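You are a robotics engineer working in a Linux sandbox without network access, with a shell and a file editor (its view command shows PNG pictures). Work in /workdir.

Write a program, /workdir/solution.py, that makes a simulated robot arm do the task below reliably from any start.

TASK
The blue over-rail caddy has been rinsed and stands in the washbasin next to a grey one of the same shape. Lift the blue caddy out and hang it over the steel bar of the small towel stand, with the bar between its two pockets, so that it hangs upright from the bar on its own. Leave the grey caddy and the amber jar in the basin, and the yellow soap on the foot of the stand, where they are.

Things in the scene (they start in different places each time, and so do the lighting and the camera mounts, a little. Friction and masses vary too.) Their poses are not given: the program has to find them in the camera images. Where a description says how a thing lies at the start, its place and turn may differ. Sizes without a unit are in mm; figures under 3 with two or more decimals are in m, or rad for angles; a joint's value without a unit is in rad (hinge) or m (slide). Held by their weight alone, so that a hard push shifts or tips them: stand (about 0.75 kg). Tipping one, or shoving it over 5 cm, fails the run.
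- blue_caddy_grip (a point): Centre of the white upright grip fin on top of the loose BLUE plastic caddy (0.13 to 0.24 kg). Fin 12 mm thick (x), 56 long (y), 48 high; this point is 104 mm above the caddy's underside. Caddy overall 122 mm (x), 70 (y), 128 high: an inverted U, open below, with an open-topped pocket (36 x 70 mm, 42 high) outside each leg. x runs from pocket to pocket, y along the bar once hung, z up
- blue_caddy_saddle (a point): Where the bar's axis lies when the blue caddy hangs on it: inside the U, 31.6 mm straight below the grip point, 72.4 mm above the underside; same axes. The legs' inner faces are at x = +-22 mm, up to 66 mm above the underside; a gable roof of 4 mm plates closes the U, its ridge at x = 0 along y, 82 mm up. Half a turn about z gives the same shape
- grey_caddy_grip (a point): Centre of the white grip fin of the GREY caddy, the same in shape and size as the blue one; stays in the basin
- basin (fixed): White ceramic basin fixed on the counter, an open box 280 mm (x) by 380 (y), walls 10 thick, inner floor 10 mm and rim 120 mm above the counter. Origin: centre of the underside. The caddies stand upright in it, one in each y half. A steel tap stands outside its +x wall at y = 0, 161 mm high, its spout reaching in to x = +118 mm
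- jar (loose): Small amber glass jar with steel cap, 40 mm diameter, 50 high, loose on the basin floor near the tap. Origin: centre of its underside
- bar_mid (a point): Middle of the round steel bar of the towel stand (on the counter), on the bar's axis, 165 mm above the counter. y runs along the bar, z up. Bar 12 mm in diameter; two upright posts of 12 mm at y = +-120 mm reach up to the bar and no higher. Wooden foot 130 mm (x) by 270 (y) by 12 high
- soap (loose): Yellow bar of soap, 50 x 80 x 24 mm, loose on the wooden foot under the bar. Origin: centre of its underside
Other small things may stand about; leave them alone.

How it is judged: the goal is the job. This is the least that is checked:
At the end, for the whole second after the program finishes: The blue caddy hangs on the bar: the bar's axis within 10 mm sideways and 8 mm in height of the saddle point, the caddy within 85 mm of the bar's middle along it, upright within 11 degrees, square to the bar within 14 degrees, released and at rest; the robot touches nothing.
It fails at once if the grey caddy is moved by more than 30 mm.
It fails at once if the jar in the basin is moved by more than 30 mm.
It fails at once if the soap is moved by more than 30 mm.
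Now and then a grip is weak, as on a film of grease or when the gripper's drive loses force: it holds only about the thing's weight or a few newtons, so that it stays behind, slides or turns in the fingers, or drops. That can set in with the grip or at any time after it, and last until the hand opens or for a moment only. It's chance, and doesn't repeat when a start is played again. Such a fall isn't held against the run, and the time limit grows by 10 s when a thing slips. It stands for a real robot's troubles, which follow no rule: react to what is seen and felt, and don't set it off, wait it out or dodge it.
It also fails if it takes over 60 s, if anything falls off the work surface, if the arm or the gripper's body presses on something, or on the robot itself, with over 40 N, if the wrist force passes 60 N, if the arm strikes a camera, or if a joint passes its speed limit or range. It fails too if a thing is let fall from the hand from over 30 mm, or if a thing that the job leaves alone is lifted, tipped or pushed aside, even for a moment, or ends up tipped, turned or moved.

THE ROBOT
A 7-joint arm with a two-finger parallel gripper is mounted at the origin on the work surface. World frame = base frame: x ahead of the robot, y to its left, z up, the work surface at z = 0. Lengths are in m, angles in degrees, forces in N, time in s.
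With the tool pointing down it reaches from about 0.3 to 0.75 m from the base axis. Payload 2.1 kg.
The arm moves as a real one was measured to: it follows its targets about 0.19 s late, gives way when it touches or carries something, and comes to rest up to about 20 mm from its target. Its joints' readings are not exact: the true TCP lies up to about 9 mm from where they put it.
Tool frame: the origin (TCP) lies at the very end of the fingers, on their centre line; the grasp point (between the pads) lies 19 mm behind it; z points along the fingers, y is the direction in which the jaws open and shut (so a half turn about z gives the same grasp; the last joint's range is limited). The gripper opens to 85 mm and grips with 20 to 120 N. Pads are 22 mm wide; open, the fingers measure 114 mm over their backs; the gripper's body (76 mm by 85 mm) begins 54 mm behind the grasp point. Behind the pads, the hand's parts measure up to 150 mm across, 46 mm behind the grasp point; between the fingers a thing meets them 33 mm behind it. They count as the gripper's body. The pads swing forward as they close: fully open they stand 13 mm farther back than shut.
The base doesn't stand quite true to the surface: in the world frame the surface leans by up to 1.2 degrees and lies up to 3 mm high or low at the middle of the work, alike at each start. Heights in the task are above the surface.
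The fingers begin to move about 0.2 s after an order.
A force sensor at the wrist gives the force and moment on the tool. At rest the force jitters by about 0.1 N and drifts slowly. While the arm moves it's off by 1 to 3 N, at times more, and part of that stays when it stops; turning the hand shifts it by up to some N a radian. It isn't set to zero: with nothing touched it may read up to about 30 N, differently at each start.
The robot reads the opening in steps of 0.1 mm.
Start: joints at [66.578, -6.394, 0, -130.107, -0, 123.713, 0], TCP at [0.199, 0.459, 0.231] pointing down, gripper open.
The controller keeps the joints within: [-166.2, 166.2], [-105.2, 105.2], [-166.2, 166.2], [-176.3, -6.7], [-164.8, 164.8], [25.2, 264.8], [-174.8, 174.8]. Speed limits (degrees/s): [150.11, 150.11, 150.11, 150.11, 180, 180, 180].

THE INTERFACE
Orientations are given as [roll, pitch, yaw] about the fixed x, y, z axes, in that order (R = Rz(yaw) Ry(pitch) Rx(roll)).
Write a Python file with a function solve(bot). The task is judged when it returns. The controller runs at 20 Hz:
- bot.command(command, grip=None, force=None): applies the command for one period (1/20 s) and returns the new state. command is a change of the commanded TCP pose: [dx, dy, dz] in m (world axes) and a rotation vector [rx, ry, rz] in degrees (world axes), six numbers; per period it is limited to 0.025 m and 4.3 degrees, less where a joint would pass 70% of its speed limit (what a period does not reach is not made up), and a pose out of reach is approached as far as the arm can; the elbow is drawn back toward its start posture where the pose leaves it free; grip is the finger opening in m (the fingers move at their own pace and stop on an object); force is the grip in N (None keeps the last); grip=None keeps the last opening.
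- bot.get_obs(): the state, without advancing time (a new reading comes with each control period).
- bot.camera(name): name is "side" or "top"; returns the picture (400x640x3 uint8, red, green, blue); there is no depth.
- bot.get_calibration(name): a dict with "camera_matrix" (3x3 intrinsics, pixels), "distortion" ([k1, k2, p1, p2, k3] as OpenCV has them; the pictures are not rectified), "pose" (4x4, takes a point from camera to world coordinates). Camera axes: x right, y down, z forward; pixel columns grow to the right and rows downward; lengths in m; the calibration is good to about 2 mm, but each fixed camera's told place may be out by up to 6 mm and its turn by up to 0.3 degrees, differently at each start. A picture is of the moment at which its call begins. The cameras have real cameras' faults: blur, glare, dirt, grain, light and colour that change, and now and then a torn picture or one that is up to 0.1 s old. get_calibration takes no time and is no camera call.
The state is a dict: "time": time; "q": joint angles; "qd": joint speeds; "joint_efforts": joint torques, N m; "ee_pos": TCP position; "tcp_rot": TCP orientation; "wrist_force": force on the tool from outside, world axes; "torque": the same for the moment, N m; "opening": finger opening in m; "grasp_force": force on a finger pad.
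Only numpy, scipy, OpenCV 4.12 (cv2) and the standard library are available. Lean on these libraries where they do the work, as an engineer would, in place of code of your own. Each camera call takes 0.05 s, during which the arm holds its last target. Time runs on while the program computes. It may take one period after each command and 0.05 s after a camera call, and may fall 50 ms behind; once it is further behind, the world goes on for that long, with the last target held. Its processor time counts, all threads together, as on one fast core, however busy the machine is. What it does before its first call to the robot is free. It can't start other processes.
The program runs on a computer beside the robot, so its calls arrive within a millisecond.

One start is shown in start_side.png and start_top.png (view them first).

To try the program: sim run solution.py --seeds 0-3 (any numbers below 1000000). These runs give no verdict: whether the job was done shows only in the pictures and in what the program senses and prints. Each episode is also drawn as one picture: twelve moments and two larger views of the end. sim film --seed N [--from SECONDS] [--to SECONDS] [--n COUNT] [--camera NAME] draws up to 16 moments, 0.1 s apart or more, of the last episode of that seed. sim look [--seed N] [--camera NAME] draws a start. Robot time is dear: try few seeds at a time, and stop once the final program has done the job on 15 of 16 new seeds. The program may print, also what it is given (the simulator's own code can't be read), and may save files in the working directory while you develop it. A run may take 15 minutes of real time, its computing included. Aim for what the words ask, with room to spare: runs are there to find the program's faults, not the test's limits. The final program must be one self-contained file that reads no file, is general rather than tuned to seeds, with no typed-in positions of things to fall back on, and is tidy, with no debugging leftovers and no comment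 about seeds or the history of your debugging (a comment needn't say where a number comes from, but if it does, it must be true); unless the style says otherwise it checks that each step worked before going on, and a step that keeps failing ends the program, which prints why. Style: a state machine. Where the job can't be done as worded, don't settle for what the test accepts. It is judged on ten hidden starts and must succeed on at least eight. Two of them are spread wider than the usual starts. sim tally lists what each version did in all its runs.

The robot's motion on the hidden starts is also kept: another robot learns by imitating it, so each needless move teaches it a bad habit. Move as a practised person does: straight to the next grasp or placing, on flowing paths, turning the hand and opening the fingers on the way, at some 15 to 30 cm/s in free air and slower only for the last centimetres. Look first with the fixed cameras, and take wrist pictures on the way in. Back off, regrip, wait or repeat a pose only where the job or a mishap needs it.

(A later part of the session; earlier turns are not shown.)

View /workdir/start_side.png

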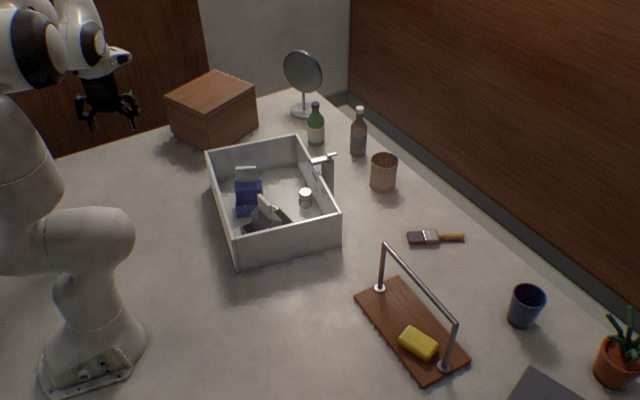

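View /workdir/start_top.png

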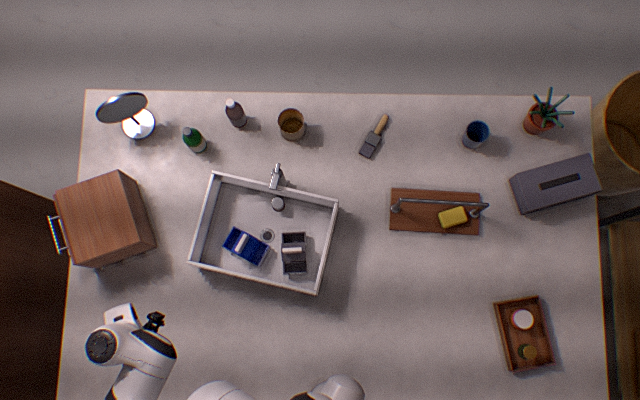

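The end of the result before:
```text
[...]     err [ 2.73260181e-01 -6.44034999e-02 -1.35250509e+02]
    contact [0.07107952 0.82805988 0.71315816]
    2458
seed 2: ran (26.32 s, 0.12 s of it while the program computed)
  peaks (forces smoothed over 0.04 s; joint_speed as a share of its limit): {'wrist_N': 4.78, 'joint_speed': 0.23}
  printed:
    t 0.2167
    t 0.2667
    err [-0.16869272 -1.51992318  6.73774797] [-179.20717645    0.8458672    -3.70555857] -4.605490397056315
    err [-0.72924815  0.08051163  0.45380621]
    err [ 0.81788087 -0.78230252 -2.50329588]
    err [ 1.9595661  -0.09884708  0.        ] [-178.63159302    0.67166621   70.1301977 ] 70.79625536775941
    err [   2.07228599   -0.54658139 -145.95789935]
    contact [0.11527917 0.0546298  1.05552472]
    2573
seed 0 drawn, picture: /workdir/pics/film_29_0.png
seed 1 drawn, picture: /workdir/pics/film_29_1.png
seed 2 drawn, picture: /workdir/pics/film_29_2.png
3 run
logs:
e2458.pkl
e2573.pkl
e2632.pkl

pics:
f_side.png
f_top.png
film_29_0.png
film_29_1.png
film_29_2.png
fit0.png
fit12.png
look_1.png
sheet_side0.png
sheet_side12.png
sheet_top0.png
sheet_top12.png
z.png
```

View /workdir/pics/film_29_1.png

```bash
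cd /workdir; python3 -c "import matplotlib" ; cat > dev/pl.py <<'E'
import pickle,sys,numpy as np,cv2
np.set_printoptions(precision=2,suppress=True,linewidth=200)
d=pickle.load(open('logs/e2458.pkl','rb'))
f0=d['log'][0][2]['wrist_force'];t0=d['log'][0][2]['torque']
for i,(t,r,o) in enumerate(d['log']):
    if i%3==0 or t in('close','open') or (t in('touch','hold') and i%1==0): print(t,'%.2f'%o['time'],np.round(r[:3]*1e3,1),np.round((o['ee_pos']-r[:3])*1e3,1),o['wrist_force']-f0,o['torque']-t0,'%.1f %.1f'%(o['opening']*1e3,o['grasp_force']))
rows=[]
for k in('2632','2458','2573'):
    d=pickle.load(open('logs/e%s.pkl'%k,'rb'))
    rows.append(np.hstack([d['pics'][i][j] for i,j in((3,1),(3,2),(6,1))])[...,::-1])
cv2.imwrite('pics/z.png',np.vstack(rows))
E
python3 dev/pl.py
```

View /workdir/pics/z.png

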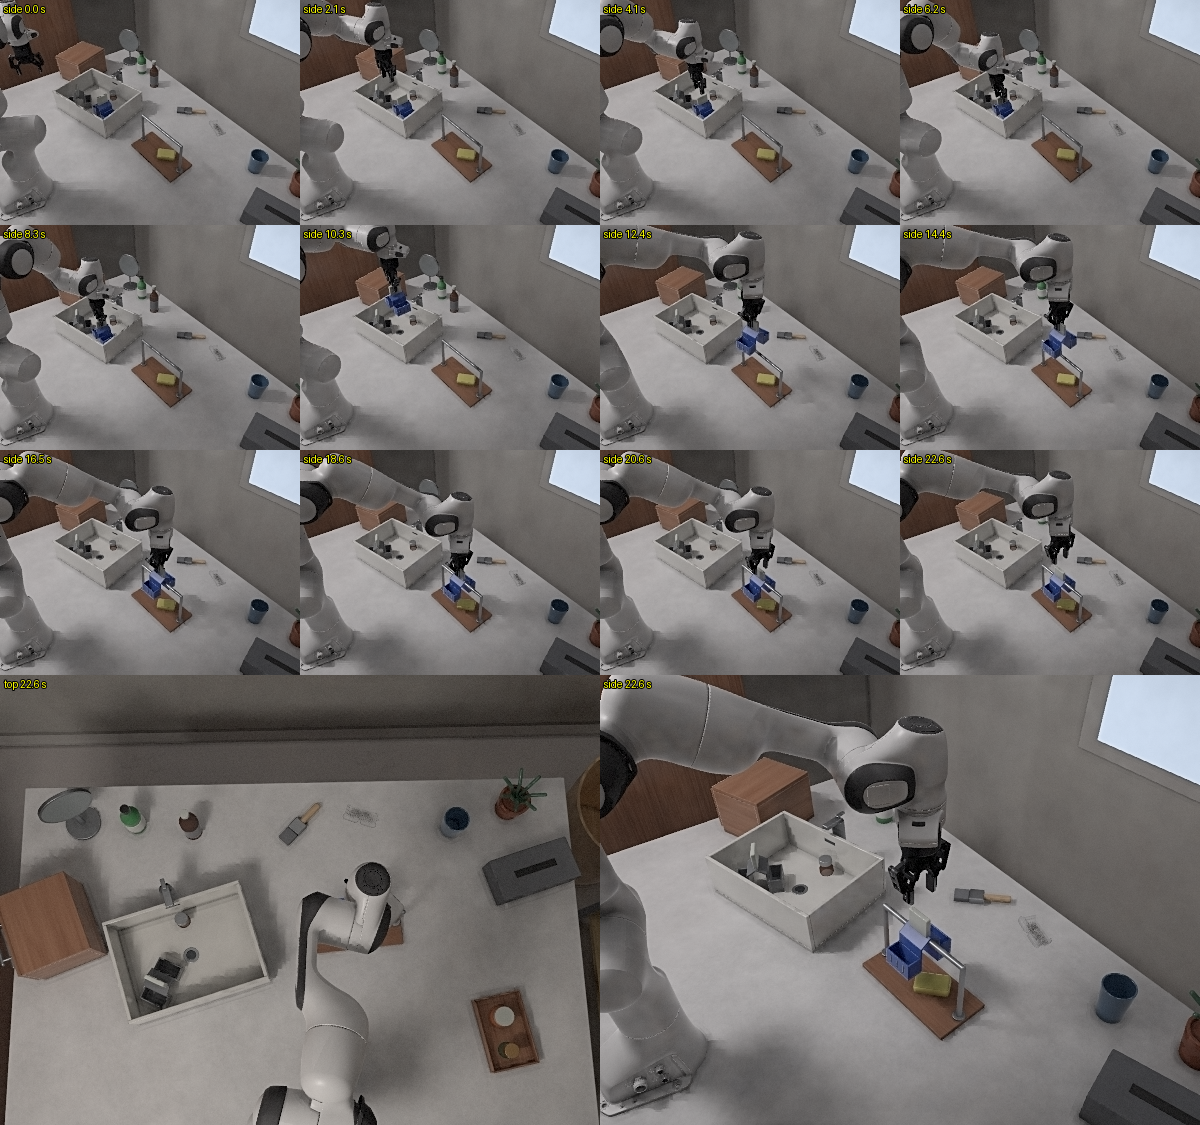

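```text
go 0.34 [198.7 458.5 228.5] [-0.  0.  0.] [0. 0. 0.] [0. 0. 0.] 85.4 0.0
go 0.49 [200.1 457.1 228.5] [-1.5  1.4 -0. ] [-0.09 -0.03 -0.24] [-0.01  0.01  0.  ] 85.4 0.0
go 0.64 [205.9 451.8 228.5] [-6.7  6.4 -0. ] [-0.37  0.27 -0.24] [-0.01  0.02  0.02] 66.2 0.0
go 0.79 [217.5 441.1 228.5] [-13.3  14.7  -0.2] [-0.67  0.69 -0.01] [0.03 0.03 0.02] 55.0 0.0
go 0.94 [235.2 424.7 228.5] [-19.2  23.8  -1.9] [-0.83  1.1  -0.17] [0.04 0.02 0.02] 55.0 0.0
go 1.09 [258.6 403.2 228.5] [-24.5  31.6  -4.1] [-1.19  1.04 -0.16] [0.05 0.01 0.01] 55.0 0.0
go 1.24 [286.1 377.7 228.5] [-28.3  36.7  -4.6] [-0.56  0.55 -0.45] [0.06 0.01 0.  ] 55.0 0.0
go 1.39 [316.  350.1 228.5] [-30.   38.5  -3.8] [ 0.41  0.8  -0.32] [ 0.06 -0.   -0.01] 55.0 0.0
go 1.54 [346.2 322.3 228.5] [-30.1  37.3  -2.8] [-0.25  0.31  0.16] [ 0.04 -0.02 -0.  ] 55.0 0.0
go 1.69 [374.4 296.2 228.5] [-28.5  33.6  -2.3] [-0.34 -0.18 -0.16] [ 0.04 -0.03 -0.01] 55.0 0.0
go 1.84 [398.8 273.7 228.5] [-27.1  26.8  -2.6] [0.22 0.31 1.32] [ 0.03 -0.05 -0.  ] 55.0 0.0
go 1.99 [417.9 256.1 228.5] [-25.9  18.1  -2.5] [-0.29 -0.14 -0.32] [ 0.02 -0.05 -0.01] 55.0 0.0
go 2.14 [430.8 244.2 228.5] [-21.8  10.4  -0.9] [-0.13  0.72 -0.36] [-0.   -0.04 -0.  ] 55.0 0.0
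go 2.29 [437.7 237.8 224.2] [-15.3   3.9   4. ] [0.55 0.1  0.46] [ 0.02 -0.07 -0.01] 55.0 0.0
go 2.44 [439.9 235.8 207.9] [-9.4 -1.2 17.5] [-0.41 -0.16  0.52] [ 0.05 -0.07  0.02] 55.0 0.0
go 2.59 [440.  235.7 185.1] [-3.4 -3.3 30.2] [-0.17  0.59  0.61] [ 0.07 -0.05 -0.  ] 55.0 0.0
go 2.74 [440.  235.7 167.7] [ 0.5 -3.5 27.6] [-0.44 -0.24  0.96] [ 0.1  -0.04  0.  ] 55.0 0.0
go 2.89 [440.  235.7 162.3] [ 0.4 -3.6 10.7] [-0.74  0.45 -0.69] [ 0.1  -0.02 -0.01] 55.0 0.0
go 3.04 [440.  235.7 162.3] [ 0.1 -3.6 -1.3] [-0.19  0.17 -0.87] [ 0.12 -0.04  0.  ] 55.0 0.0
go 3.19 [440.  235.7 162.3] [ 0.4 -3.7 -2.8] [-0.22  0.21 -0.32] [ 0.12 -0.05  0.02] 55.0 0.0
go 3.34 [440.  235.7 162.3] [ 0.6 -3.9 -2.8] [-0.48  0.28 -0.21] [ 0.12 -0.02 -0.01] 55.0 0.0
go 3.49 [440.  235.7 162.3] [ 0.6 -3.9 -2.7] [-0.39  0.2  -0.14] [ 0.09 -0.02 -0.01] 55.0 0.0
go 3.64 [440.  235.7 162.3] [ 0.6 -3.8 -2.8] [-0.25  0.35 -0.17] [ 0.11 -0.02  0.01] 55.0 0.0
go 3.79 [440.  235.7 162.3] [ 0.6 -3.8 -2.7] [-0.36  0.42 -0.25] [ 0.09 -0.02 -0.  ] 55.0 0.0
go 3.94 [440.  235.7 162.3] [ 0.6 -3.8 -2.8] [-0.38  0.35 -0.19] [ 0.12 -0.03 -0.  ] 55.0 0.0
fix 4.09 [440.  236.  162.5] [ 0.6 -4.1 -3. ] [-0.46  0.46 -0.23] [ 0.11 -0.02  0.01] 55.0 0.0
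fix 4.24 [439.6 238.4 164.3] [ 0.8 -6.2 -4.8] [-0.35  0.27 -0.23] [ 0.11 -0.03 -0.01] 55.0 0.0
fix 4.39 [439.5 239.4 165. ] [ 0.2 -5.8 -5.5] [-0.64  0.19 -0.05] [ 0.11 -0.01  0.01] 55.0 0.0
fix 4.54 [439.5 239.4 165. ] [-0.6 -4.3 -5.5] [-0.44  0.17 -0.23] [ 0.13 -0.02  0.  ] 55.0 0.0
fix 4.69 [439.5 239.4 165. ] [-0.7 -4.  -5.5] [-0.47  0.02 -0.2 ] [ 0.11 -0.03 -0.  ] 55.0 0.0
fix 4.84 [439.5 239.4 165. ] [-0.6 -4.4 -5.5] [-0.32  0.12 -0.11] [ 0.12 -0.04  0.  ] 55.0 0.0
fix 4.99 [439.5 239.4 165. ] [-0.5 -4.5 -5.5] [-0.46 -0.01 -0.04] [ 0.1  -0.02  0.01] 55.0 0.0
fix 5.14 [439.5 239.4 165. ] [-0.5 -4.4 -5.5] [-0.33  0.03  0.06] [ 0.1  -0.03  0.  ] 55.0 0.0
down 5.29 [439.5 239.4 164.1] [-0.6 -4.3 -4.6] [-0.52  0.17  0.07] [ 0.1  -0.05 -0.  ] 55.0 0.0
down 5.44 [439.5 239.4 154.2] [-0.5 -4.3  5.3] [-0.38  0.07  0.1 ] [ 0.09 -0.02 -0.  ] 55.0 0.0
down 5.59 [439.5 239.4 135. ] [ 0.6 -3.5 23. ] [-0.34  0.45  0.72] [ 0.11 -0.02 -0.01] 55.0 0.0
down 5.74 [439.5 239.4 115.8] [ 1.  -3.  29.7] [-0.62  0.51  0.54] [ 0.1  -0.04 -0.  ] 55.0 0.0
down 5.89 [439.5 239.4 106. ] [-0.  -3.4 18.7] [-0.7   0.24 -0.84] [ 0.1  -0.02  0.  ] 55.0 0.0
down 6.04 [439.5 239.4 105. ] [-0.5 -3.8  3. ] [-0.16 -0.08 -0.54] [ 0.11 -0.03 -0.01] 55.0 0.0
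down 6.19 [439.5 239.4 105. ] [-0.8 -4.  -2.9] [-0.5   0.3  -0.76] [ 0.11 -0.03  0.  ] 55.0 0.0
down 6.34 [439.5 239.4 105. ] [-0.5 -4.  -3. ] [-0.76  0.36 -0.24] [ 0.11 -0.04 -0.  ] 55.0 0.0
down 6.49 [439.5 239.4 105. ] [-0.5 -3.9 -3. ] [-0.75  0.17 -0.25] [ 0.09 -0.   -0.01] 55.0 0.0
down 6.64 [439.5 239.4 105. ] [-0.6 -3.9 -3. ] [-0.66  0.23 -0.09] [ 0.1  -0.01 -0.02] 55.0 0.0
close 6.84 [439.5 239.4 105. ] [-0.6 -3.8 -3. ] [-0.69  0.24 -0.15] [ 0.11 -0.02 -0.01] 55.0 0.0
close 6.89 [439.5 239.4 105. ] [-0.6 -3.8 -3. ] [-0.63  0.2  -0.03] [ 0.1  -0.03  0.  ] 55.0 0.0
close 6.94 [439.5 239.4 105. ] [-0.6 -3.8 -3. ] [-0.47  0.36 -0.1 ] [ 0.12 -0.03  0.  ] 55.0 0.0
close 6.99 [439.5 239.4 105. ] [-0.6 -3.8 -3. ] [-0.53  0.32 -0.16] [ 0.1  -0.02  0.  ] 55.0 0.0
close 7.04 [439.5 239.4 105. ] [-0.6 -3.8 -3. ] [-0.48  0.32 -0.25] [ 0.11 -0.04 -0.01] 49.2 0.0
close 7.09 [439.5 239.4 105. ] [-0.6 -3.8 -3. ] [-0.47  0.23 -0.13] [ 0.08 -0.05 -0.  ] 41.8 0.0
close 7.14 [439.5 239.4 105. ] [-0.6 -3.8 -3. ] [-0.49  0.2  -0.16] [ 0.1  -0.02  0.02] 34.2 0.0
close 7.19 [439.5 239.4 105. ] [-0.5 -3.9 -3. ] [-1.08 -0.5   0.12] [-0.14  0.04  0.02] 26.8 0.2
close 7.24 [439.5 239.4 105. ] [-0.4 -4.  -3. ] [-0.32 -0.37  0.06] [-0.04 -0.03 -0.  ] 19.3 0.2
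close 7.29 [439.5 239.4 105. ] [-0.3 -4.2 -3. ] [-2.19  1.45  6.64] [ 0.92  0.44 -0.04] 11.8 9.9
close 7.34 [439.5 239.4 105. ] [-0.  -4.  -2.5] [-0.74  0.01 -1.25] [ 0.06 -0.02  0.  ] 11.4 48.8
close 7.39 [439.5 239.4 105. ] [-0.1 -4.  -2.6] [-0.46 -0.07 -1.94] [ 0.08 -0.06  0.  ] 11.4 48.8
close 7.44 [439.5 239.4 105. ] [-0.2 -3.8 -2.6] [-0.57  0.18 -1.65] [ 0.13 -0.05 -0.01] 11.4 48.8
close 7.49 [439.5 239.4 105. ] [-0.3 -3.6 -2.6] [-0.63  0.14 -1.85] [ 0.11 -0.01 -0.01] 11.4 48.8
close 7.54 [439.5 239.4 105. ] [-0.4 -3.5 -2.6] [-0.79  0.11 -1.89] [ 0.11 -0.03  0.  ] 11.4 48.8
close 7.59 [439.5 239.4 105. ] [-0.4 -3.4 -2.6] [-0.63  0.15 -1.82] [ 0.11 -0.02 -0.01] 11.4 48.8
close 7.64 [439.5 239.4 105. ] [-0.4 -3.3 -2.7] [-0.61  0.1  -1.9 ] [ 0.12 -0.02  0.01] 11.4 48.8
close 7.69 [439.5 239.4 105. ] [-0.4 -3.3 -2.6] [-0.6   0.1  -1.98] [ 0.08 -0.04 -0.  ] 11.4 48.8
close 7.74 [439.5 239.4 105. ] [-0.5 -3.3 -2.7] [-0.46  0.13 -1.74] [ 0.1  -0.02 -0.01] 11.4 48.8
close 7.79 [439.5 239.4 105. ] [-0.5 -3.3 -2.6] [-0.57  0.04 -1.87] [ 0.11 -0.02 -0.01] 11.4 48.8
close 7.84 [439.5 239.4 105. ] [-0.4 -3.4 -2.7] [-0.52  0.27 -1.81] [ 0.1  -0.02  0.  ] 11.4 48.8
close 7.89 [439.5 239.4 105. ] [-0.4 -3.3 -2.6] [-0.43  0.08 -1.81] [ 0.12 -0.03  0.  ] 11.4 48.8
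close 7.94 [439.5 239.4 105. ] [-0.4 -3.4 -2.6] [-0.43  0.08 -1.86] [ 0.09 -0.03 -0.01] 11.4 48.8
close 7.99 [439.5 239.4 105. ] [-0.4 -3.4 -2.6] [-0.35  0.15 -1.7 ] [ 0.11 -0.04 -0.  ] 11.4 48.8
lift 8.19 [439.5 239.4 106. ] [-0.4 -3.4 -3.7] [-0.5   0.25 -1.83] [ 0.09 -0.02 -0.  ] 11.4 48.8
lift 8.34 [439.5 239.4 117.9] [ -0.5  -3.3 -15.6] [-0.28  0.03 -1.79] [ 0.12 -0.02 -0.01] 11.4 48.8
lift 8.49 [439.5 239.4 147. ] [  0.6  -2.6 -42.2] [-0.25  0.2  -3.27] [ 0.09 -0.03 -0.02] 11.4 48.8
lift 8.64 [439.5 239.4 189.5] [  2.8  -1.2 -67.6] [-0.85  0.1  -3.83] [ 0.08 -0.    0.  ] 11.4 48.8
lift 8.79 [439.5 239.4 235.7] [  5.    0.5 -75. ] [ 0.27  0.02 -3.3 ] [ 0.11 -0.04 -0.01] 11.4 48.8
lift 8.94 [439.5 239.4 274.6] [  5.9   1.4 -62.5] [-0.91  0.49 -2.31] [ 0.09 -0.03  0.01] 11.4 48.8
lift 9.09 [439.5 239.4 297.9] [  4.5   0.9 -38.4] [-0.74  0.04 -1.13] [ 0.06  0.   -0.  ] 11.4 48.8
lift 9.24 [439.5 239.4 304.9] [  2.9   0.1 -14.8] [-0.28  0.22 -0.1 ] [ 0.06  0.03 -0.01] 11.4 48.8
lift 9.39 [439.5 239.4 305. ] [ 2.6  0.  -4.8] [-0.67  0.06 -1.18] [ 0.06  0.03 -0.01] 11.4 48.8
lift 9.54 [439.5 239.4 305. ] [ 2.4 -0.1 -5.1] [-0.37  0.26 -2.  ] [0.06 0.02 0.  ] 11.4 48.8
lift 9.69 [439.5 239.4 305. ] [ 2.3 -0.2 -5.7] [-0.16  0.28 -1.89] [0.06 0.   0.  ] 11.4 48.8
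lift 9.84 [439.5 239.4 305. ] [ 2.3 -0.2 -5.9] [-0.48  0.23 -1.76] [ 0.08 -0.    0.  ] 11.4 48.8
lift 9.99 [439.5 239.4 305. ] [ 2.3 -0.2 -5.9] [-0.64  0.16 -1.96] [ 0.08  0.01 -0.  ] 11.4 48.8
carry 10.24 [439.5 239.4 305. ] [ 2.4 -0.2 -5.9] [-0.43  0.21 -1.78] [ 0.07 -0.   -0.  ] 11.4 48.8
carry 10.39 [439.8 237.9 305. ] [ 2.1  1.2 -5.9] [-0.51  0.2  -1.92] [ 0.06  0.01 -0.01] 11.4 48.8
carry 10.54 [441. 232. 305.] [ 1.4  6.1 -5.9] [-0.63  0.35 -2.13] [0.09 0.01 0.  ] 11.4 48.8
carry 10.69 [443.5 219.8 305. ] [ 0.6 14.3 -6. ] [-0.69  0.21 -1.99] [ 0.11  0.01 -0.01] 11.4 48.8
carry 10.84 [447.4 200.5 305. ] [ 0.5 24.7 -6.2] [-1.11  1.18 -1.66] [ 0.12  0.02 -0.01] 11.4 48.8
carry 10.99 [452.7 174.2 305. ] [ 1.5 35.3 -6.8] [-0.25  0.48 -1.67] [0.14 0.01 0.01] 11.4 48.8
carry 11.14 [459.4 141.6 305. ] [ 2.5 43.4 -7.7] [-0.34  0.98 -2.34] [ 0.16 -0.03  0.01] 11.4 48.8
carry 11.29 [467.  104.2 305. ] [ 2.4 48.2 -7.8] [-0.63  1.28 -1.82] [ 0.14 -0.03  0.02] 11.4 48.8
carry 11.44 [475.2  63.7 305. ] [ 1.6 50.2 -7.2] [-0.74 -0.38 -2.43] [ 0.12 -0.05  0.03] 11.4 48.8
carry 11.59 [483.6  22.3 305. ] [ 0.3 49.9 -6.6] [-1.35  0.61 -1.69] [ 0.1  -0.12  0.02] 11.4 48.8
carry 11.74 [491.8 -18.  305. ] [-3.4 47.5 -7. ] [-0.04 -0.47 -1.57] [ 0.07 -0.08  0.05] 11.4 48.8
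carry 11.89 [499.4 -55.1 305. ] [-9.6 43.7 -7.2] [-1.21  0.94 -1.02] [ 0.04 -0.06  0.06] 11.4 48.8
carry 12.04 [505.9 -87.2 305. ] [-12.8  38.5  -6.1] [-0.08  0.28 -1.96] [ 0.03 -0.08  0.08] 11.4 48.8
carry 12.19 [ 511.2 -113.1  305. ] [-12.4  31.4  -5.4] [-1.29  0.68 -1.13] [ 0.03 -0.09  0.11] 11.4 48.8
carry 12.34 [ 515.  -131.8  305. ] [-10.3  22.6  -6.1] [ 0.1  -0.4  -2.12] [ 0.03 -0.13  0.1 ] 11.4 48.8
carry 12.49 [ 517.3 -143.4  305. ] [-7.5 13.4 -7.1] [-0.99  0.06 -1.48] [ 0.03 -0.11  0.11] 11.4 48.8
carry 12.64 [ 518.4 -148.8  305. ] [-4.8  5.  -7.8] [-0.43  0.24 -1.7 ] [ 0.05 -0.14  0.11] 11.4 48.8
carry 12.79 [ 518.7 -150.1  305. ] [-2.7 -1.4 -8.2] [-0.69  0.13 -1.81] [ 0.06 -0.13  0.12] 11.4 48.8
carry 12.94 [ 518.7 -150.1  305. ] [-1.7 -3.9 -8.2] [-0.31  0.52 -1.92] [ 0.09 -0.13  0.11] 11.4 48.8
carry 13.09 [ 518.7 -150.1  305. ] [-1.3 -3.4 -8. ] [-0.42  0.88 -2.  ] [ 0.11 -0.11  0.11] 11.4 48.8
carry 13.24 [ 518.7 -150.1  305. ] [-1.1 -2.7 -7.8] [-0.51  0.58 -1.82] [ 0.11 -0.12  0.1 ] 11.4 48.8
carry 13.39 [ 518.7 -150.1  305. ] [-1.1 -2.8 -7.7] [-0.57  0.69 -1.89] [ 0.12 -0.12  0.12] 11.4 48.8
carry 13.54 [ 518.7 -150.1  305. ] [-1.2 -2.9 -7.7] [-0.51  0.69 -1.8 ] [ 0.11 -0.12  0.12] 11.4 48.8
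carry 13.69 [ 518.7 -150.1  305. ] [-1.2 -2.9 -7.6] [-0.48  0.68 -1.83] [ 0.11 -0.12  0.12] 11.4 48.8
fix 13.84 [ 518.7 -150.1  305. ] [-1.3 -2.9 -7.6] [-0.5   0.66 -2.1 ] [ 0.11 -0.12  0.12] 11.4 48.8
fix 13.99 [ 519.3 -148.7  305. ] [-1.8 -4.2 -7.6] [-0.34  0.61 -1.96] [ 0.11 -0.12  0.11] 11.4 48.8
fix 14.14 [ 519.9 -147.3  305. ] [-2.1 -4.7 -7.5] [-0.64  0.6  -1.89] [ 0.1  -0.12  0.11] 11.4 48.8
fix 14.29 [ 519.9 -147.2  305. ] [-1.7 -3.1 -7.5] [-0.6   0.93 -1.82] [ 0.13 -0.12  0.1 ] 11.4 48.8
fix 14.44 [ 519.9 -147.2  305. ] [-1.4 -2.4 -7.6] [-0.81  0.65 -2.21] [ 0.13 -0.11  0.11] 11.4 48.8
fix 14.59 [ 519.9 -147.2  305. ] [-1.5 -2.7 -7.6] [-0.62  0.69 -2.1 ] [ 0.12 -0.12  0.12] 11.4 48.8
fix 14.74 [ 519.9 -147.2  305. ] [-1.5 -2.9 -7.6] [-0.72  0.56 -1.86] [ 0.11 -0.12  0.12] 11.4 48.8
fix 14.89 [ 519.9 -147.2  305. ] [-1.5 -2.9 -7.6] [-0.55  0.68 -2.15] [ 0.12 -0.11  0.12] 11.4 48.8
lower 15.14 [ 519.9 -147.2  304.9] [-1.5 -2.8 -7.5] [-0.61  0.62 -1.96] [ 0.11 -0.12  0.11] 11.4 48.8
lower 15.29 [ 519.9 -147.2  299.7] [-1.5 -2.8 -2.4] [-0.64  0.61 -1.9 ] [ 0.13 -0.11  0.11] 11.4 48.8
lower 15.44 [ 519.9 -147.2  283.5] [-1.6 -2.8 12. ] [-0.47  0.45 -1.07] [ 0.1  -0.13  0.12] 11.4 48.8
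lower 15.59 [ 519.9 -147.2  259.2] [-2.7 -2.5 27.3] [-1.04  0.63 -1.15] [ 0.12 -0.12  0.11] 11.4 48.8
lower 15.74 [ 519.9 -147.2  234.9] [-1.8 -2.6 30.6] [-0.6   1.29 -2.01] [ 0.1  -0.16  0.13] 11.4 48.8
lower 15.89 [ 519.9 -147.2  218.7] [-1.8 -2.5 19.6] [-0.53  0.54 -2.94] [ 0.12 -0.18  0.11] 11.4 48.8
lower 16.04 [ 519.9 -147.2  213.5] [-2.5 -2.3  3.1] [-0.6   0.44 -3.44] [ 0.11 -0.18  0.11] 11.4 48.8
lower 16.19 [ 519.9 -147.2  213.4] [-2.9 -2.3 -6. ] [-0.71  0.57 -2.75] [ 0.12 -0.18  0.1 ] 11.4 48.8
lower 16.34 [ 519.9 -147.2  213.4] [-2.6 -2.4 -6.4] [-0.6   0.6  -1.78] [ 0.1  -0.18  0.12] 11.4 48.8
touch 16.54 [ 519.9 -147.2  213.4] [-2.5 -2.5 -6.4] [-0.71  0.55 -1.79] [ 0.1  -0.17  0.11] 11.4 48.8
touch 16.59 [ 519.9 -147.2  213.4] [-2.5 -2.5 -6.3] [-0.6   0.56 -1.89] [ 0.09 -0.18  0.12] 11.4 48.8
touch 16.64 [ 519.9 -147.2  213.3] [-2.5 -2.5 -6.3] [-0.41  0.58 -1.85] [ 0.09 -0.18  0.12] 11.4 48.8
touch 16.69 [ 519.9 -147.2  213.3] [-2.5 -2.5 -6.2] [-0.59  0.52 -1.75] [ 0.1  -0.2   0.12] 11.4 48.8
touch 16.74 [ 519.9 -147.2  213.1] [-2.5 -2.5 -6.1] [-0.54  0.65 -1.74] [ 0.1  -0.18  0.12] 11.4 48.8
touch 16.79 [ 519.9 -147.2  213. ] [-2.5 -2.5 -6. ] [-0.7   0.62 -1.77] [ 0.1  -0.18  0.11] 11.4 48.8
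touch 16.84 [ 519.9 -147.2  212.8] [-2.4 -2.4 -5.8] [-0.61  0.54 -1.9 ] [ 0.1  -0.18  0.11] 11.4 48.8
touch 16.89 [ 519.9 -147.2  212.5] [-2.4 -2.5 -5.5] [-0.56  0.64 -1.89] [ 0.08 -0.18  0.12] 11.4 48.8
touch 16.94 [ 519.9 -147.2  212.2] [-2.4 -2.4 -5.2] [-0.67  0.57 -1.7 ] [ 0.12 -0.18  0.11] 11.4 48.8
touch 16.99 [ 519.9 -147.2  211.8] [-2.4 -2.4 -4.8] [-0.7   0.53 -1.89] [ 0.1  -0.2   0.12] 11.4 48.8
touch 17.04 [ 519.9 -147.2  211.3] [-2.3 -2.5 -4.3] [-0.76  0.41 -1.91] [ 0.09 -0.19  0.13] 11.4 48.8
touch 17.09 [ 519.9 -147.2  210.8] [-2.3 -2.5 -3.7] [-0.72  0.48 -1.89] [ 0.09 -0.19  0.13] 11.4 48.8
touch 17.14 [ 519.9 -147.2  210.2] [-2.2 -2.5 -3.1] [-0.7   0.56 -1.9 ] [ 0.09 -0.19  0.13] 11.4 48.8
touch 17.19 [ 519.9 -147.2  209.5] [-2.2 -2.5 -2.4] [-0.68  0.78 -1.95] [ 0.1  -0.17  0.12] 11.4 48.8
touch 17.24 [ 519.9 -147.2  208.7] [-2.1 -2.5 -1.6] [-0.57  0.68 -1.88] [ 0.1  -0.19  0.12] 11.4 48.8
touch 17.29 [ 519.9 -147.2  207.9] [-2.  -2.5 -0.9] [-0.58  0.5  -1.84] [ 0.09 -0.2   0.13] 11.4 48.8
touch 17.34 [ 519.9 -147.2  207. ] [-2.  -2.5 -0.2] [-0.62  0.46 -2.16] [ 0.1  -0.19  0.11] 11.4 48.8
touch 17.39 [ 519.9 -147.2  206. ] [-2.  -2.5  0.4] [-0.46  0.39 -2.04] [ 0.1  -0.19  0.12] 11.4 48.8
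touch 17.44 [ 519.9 -147.2  205. ] [-2.2 -2.4  0.9] [-0.56  0.56 -1.79] [ 0.1  -0.18  0.12] 11.4 48.8
touch 17.49 [ 519.9 -147.2  203.9] [-2.4 -2.4  1.4] [-0.33  0.51 -1.84] [ 0.1  -0.19  0.15] 11.4 48.8
touch 17.54 [ 519.9 -147.2  202.8] [-2.5 -2.3  1.8] [-0.6   0.81 -1.85] [ 0.12 -0.2   0.11] 11.4 48.8
touch 17.59 [ 519.9 -147.2  201.6] [-2.7 -2.2  2.2] [-0.52  0.82 -1.9 ] [ 0.1  -0.19  0.14] 11.4 48.8
touch 17.64 [ 519.9 -147.2  200.4] [-2.9 -2.2  2.5] [-0.74  0.67 -2.02] [ 0.1  -0.18  0.13] 11.4 48.8
touch 17.69 [ 519.9 -147.2  199.1] [-3.  -2.2  2.8] [-0.48  0.94 -2.09] [ 0.12 -0.18  0.11] 11.4 48.8
touch 17.74 [ 519.9 -147.2  197.8] [-3.1 -2.1  2.9] [-0.61  1.19 -1.9 ] [ 0.09 -0.18  0.13] 11.4 48.8
touch 17.79 [ 519.9 -147.2  196.4] [-3.1 -2.1  3.1] [-0.44  0.79 -1.85] [ 0.1  -0.18  0.12] 11.4 48.8
touch 17.84 [ 519.9 -147.2  195.1] [-3.1 -2.1  3.1] [-0.43  0.92 -1.73] [ 0.1  -0.18  0.12] 11.4 48.8
touch 17.89 [ 519.9 -147.2  193.7] [-3.1 -2.1  3.2] [-0.35  0.87 -1.65] [ 0.1  -0.17  0.12] 11.4 48.8
touch 17.94 [ 519.9 -147.2  192.3] [-3.1 -2.1  3.2] [-0.37  0.72 -1.93] [ 0.11 -0.18  0.12] 11.4 48.8
touch 17.99 [ 519.9 -147.2  190.9] [-3.1 -2.1  3.2] [-0.65  0.61 -1.95] [ 0.09 -0.19  0.1 ] 11.4 48.8
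touch 18.04 [ 519.9 -147.2  189.5] [-3.1 -2.1  3.2] [-0.54  0.83 -2.04] [ 0.09 -0.17  0.11] 11.4 48.8
touch 18.09 [ 519.9 -147.2  188.1] [-3.1 -2.1  3.1] [-0.2   0.37 -1.82] [ 0.12 -0.19  0.13] 11.4 48.8
touch 18.14 [ 519.9 -147.2  186.7] [-3.1 -2.1  3.1] [-0.32  0.43 -1.95] [ 0.11 -0.18  0.11] 11.4 48.8
touch 18.19 [ 519.9 -147.2  185.3] [-3.1 -2.1  3. ] [-0.27  0.51 -1.53] [ 0.08 -0.16  0.11] 11.4 48.8
touch 18.24 [ 519.9 -147.2  184. ] [-2.3 -2.1  3.4] [ 0.28  0.69 -0.73] [ 0.13 -0.32  0.11] 11.4 49.0
touch 18.29 [ 519.9 -147.2  182.7] [-1.5 -2.1  4.2] [ 0.4   0.63 -0.42] [ 0.19 -0.41  0.1 ] 11.4 49.1
touch 18.34 [ 519.9 -147.2  181.4] [-1.2 -2.   5.1] [-2.36  0.69  3.38] [ 0.01  0.35 -0.01] 11.4 49.7
hold 18.39 [ 519.9 -147.2  181.4] [-1.2 -2.1  5.1] [-2.04  1.27  3.83] [0.3  0.32 0.04] 11.4 49.7
hold 18.44 [ 519.9 -147.2  181.4] [-1.2 -2.1  5.2] [-2.24  1.26  4.42] [0.25 0.37 0.03] 11.4 49.7
hold 18.49 [ 519.9 -147.2  181.4] [-1.2 -2.   5.1] [-2.28  1.3   4.37] [0.27 0.36 0.02] 11.4 49.7
hold 18.54 [ 519.9 -147.2  181.4] [-1.2 -2.1  5.1] [-2.21  1.29  4.39] [0.24 0.38 0.03] 11.4 49.7
hold 18.59 [ 519.9 -147.2  181.4] [-1.2 -2.1  5.1] [-2.29  1.27  4.37] [0.27 0.37 0.02] 11.4 49.7
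hold 18.64 [ 519.9 -147.2  181.4] [-1.1 -2.1  5.1] [-2.18  1.2   4.47] [0.26 0.38 0.04] 11.4 49.7
hold 18.69 [ 519.9 -147.2  181.4] [-1.1 -2.   5.1] [-2.15  1.22  4.36] [0.25 0.37 0.02] 11.4 49.7
hold 18.74 [ 519.9 -147.2  181.4] [-1.1 -2.1  5.1] [-2.33  1.3   4.51] [0.24 0.38 0.03] 11.4 49.7
hold 18.79 [ 519.9 -147.2  181.4] [-1.2 -2.1  5.1] [-2.37  1.16  4.46] [0.25 0.38 0.02] 11.4 49.7
hold 18.84 [ 519.9 -147.2  181.4] [-1.2 -2.1  5.1] [-2.37  1.31  4.52] [0.24 0.39 0.04] 11.4 49.7
hold 18.89 [ 519.9 -147.2  181.4] [-1.2 -2.1  5.1] [-2.35  1.19  4.56] [0.22 0.39 0.03] 11.4 49.7
hold 18.94 [ 519.9 -147.2  181.4] [-1.2 -2.1  5.1] [-2.36  1.14  4.67] [0.24 0.38 0.04] 11.4 49.7
open 19.09 [ 519.9 -147.2  181.4] [-1.2 -2.1  5.1] [-2.39  1.15  4.71] [0.24 0.4  0.03] 11.4 49.7
open 19.14 [ 519.9 -147.2  181.4] [-1.2 -2.1  5.1] [-2.31  1.16  4.83] [0.24 0.41 0.04] 11.4 49.7
open 19.19 [ 519.9 -147.2  181.4] [-1.2 -2.1  5.1] [-2.34  1.23  4.71] [0.24 0.4  0.04] 11.4 49.7
open 19.24 [ 519.9 -147.2  181.4] [-1.2 -2.1  5.1] [-2.37  1.33  4.74] [0.25 0.41 0.02] 11.4 49.7
open 19.29 [ 519.9 -147.2  181.4] [-1.2 -2.1  4.7] [-0.32  0.61 -0.1 ] [ 0.11 -0.15  0.11] 17.3 0.0
open 19.34 [ 519.9 -147.2  181.4] [-1.3 -2.1  3.9] [-0.51  0.61 -0.09] [ 0.09 -0.15  0.12] 24.7 0.0
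open 19.39 [ 519.9 -147.2  181.4] [-1.5 -2.1  3. ] [-0.27  0.27 -0.24] [ 0.1  -0.15  0.12] 32.1 0.0
open 19.44 [ 519.9 -147.2  181.4] [-1.7 -2.1  2.2] [-0.49  0.48 -0.19] [ 0.11 -0.15  0.12] 39.7 0.0
open 19.49 [ 519.9 -147.2  181.4] [-1.9 -2.   1.6] [-0.49  0.41 -0.04] [ 0.11 -0.14  0.12] 47.1 0.0
open 19.54 [ 519.9 -147.2  181.4] [-1.9 -2.   1.2] [-0.61  0.2  -0.25] [ 0.1  -0.16  0.12] 49.9 0.0
open 19.59 [ 519.9 -147.2  181.4] [-1.9 -2.   1. ] [-0.56  0.34 -0.2 ] [ 0.09 -0.16  0.12] 50.0 0.0
open 19.64 [ 519.9 -147.2  181.4] [-1.9 -2.   1. ] [-0.57  0.33 -0.08] [ 0.09 -0.15  0.12] 50.0 0.0
open 19.69 [ 519.9 -147.2  181.4] [-1.9 -2.   1. ] [-0.62  0.37  0.05] [ 0.09 -0.16  0.13] 50.0 0.0
open 19.74 [ 519.9 -147.2  181.4] [-1.9 -2.   1. ] [-0.67  0.36 -0.02] [ 0.08 -0.15  0.11] 50.0 0.0
open 19.79 [ 519.9 -147.2  181.4] [-1.9 -2.   1. ] [-0.59  0.46 -0.23] [ 0.09 -0.15  0.11] 50.0 0.0
open 19.84 [ 519.9 -147.2  181.4] [-1.9 -2.   1. ] [-0.64  0.35 -0.04] [ 0.09 -0.17  0.12] 50.0 0.0
open 19.89 [ 519.9 -147.2  181.4] [-1.8 -2.   1. ] [-0.61  0.54 -0.2 ] [ 0.1  -0.15  0.12] 50.0 0.0
open 19.94 [ 519.9 -147.2  181.4] [-1.9 -2.   1. ] [-0.64  0.48 -0.17] [ 0.09 -0.16  0.12] 50.0 0.0
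open 19.99 [ 519.9 -147.2  181.4] [-1.8 -2.   1. ] [-0.61  0.39 -0.1 ] [ 0.09 -0.17  0.11] 50.0 0.0
open 20.04 [ 519.9 -147.2  181.4] [-1.8 -2.   1. ] [-0.72  0.35  0.02] [ 0.09 -0.16  0.12] 50.0 0.0
up 20.14 [ 519.9 -147.2  182.7] [-1.8 -2.  -0.3] [-0.7   0.37 -0.09] [ 0.11 -0.17  0.12] 50.0 0.0
up 20.29 [ 519.9 -147.2  195.8] [ -1.8  -2.  -13.4] [-0.65  0.51 -0.17] [ 0.08 -0.15  0.12] 50.0 0.0
up 20.44 [ 519.9 -147.2  221.4] [ -0.1  -2.4 -36. ] [-0.21  0.99 -1.58] [ 0.1  -0.13  0.13] 50.0 0.0
up 20.59 [ 519.9 -147.2  247. ] [  3.2  -3.3 -44.7] [-0.7  -0.09 -1.05] [ 0.1  -0.14  0.11] 50.0 0.0
up 20.74 [ 519.9 -147.2  260.1] [  4.5  -3.5 -29.4] [-0.63  0.23  0.19] [ 0.09 -0.14  0.11] 50.0 0.0
up 20.89 [ 519.9 -147.2  261.4] [ 4.3 -3.5 -8.2] [-0.95 -0.38  0.97] [ 0.1  -0.13  0.13] 50.0 0.0
up 21.04 [ 519.9 -147.2  261.4] [ 3.6 -3.1 -2. ] [-0.82  0.64  0.55] [ 0.12 -0.09  0.11] 50.0 0.0
up 21.19 [ 519.9 -147.2  261.4] [ 3.4 -3.  -2.2] [-0.36  0.56 -0.23] [ 0.11 -0.13  0.12] 50.0 0.0
Traceback (most recent call last):
  File "<string>", line 1, in <module>
    import matplotlib
ModuleNotFoundError: No module named 'matplotlib'
```

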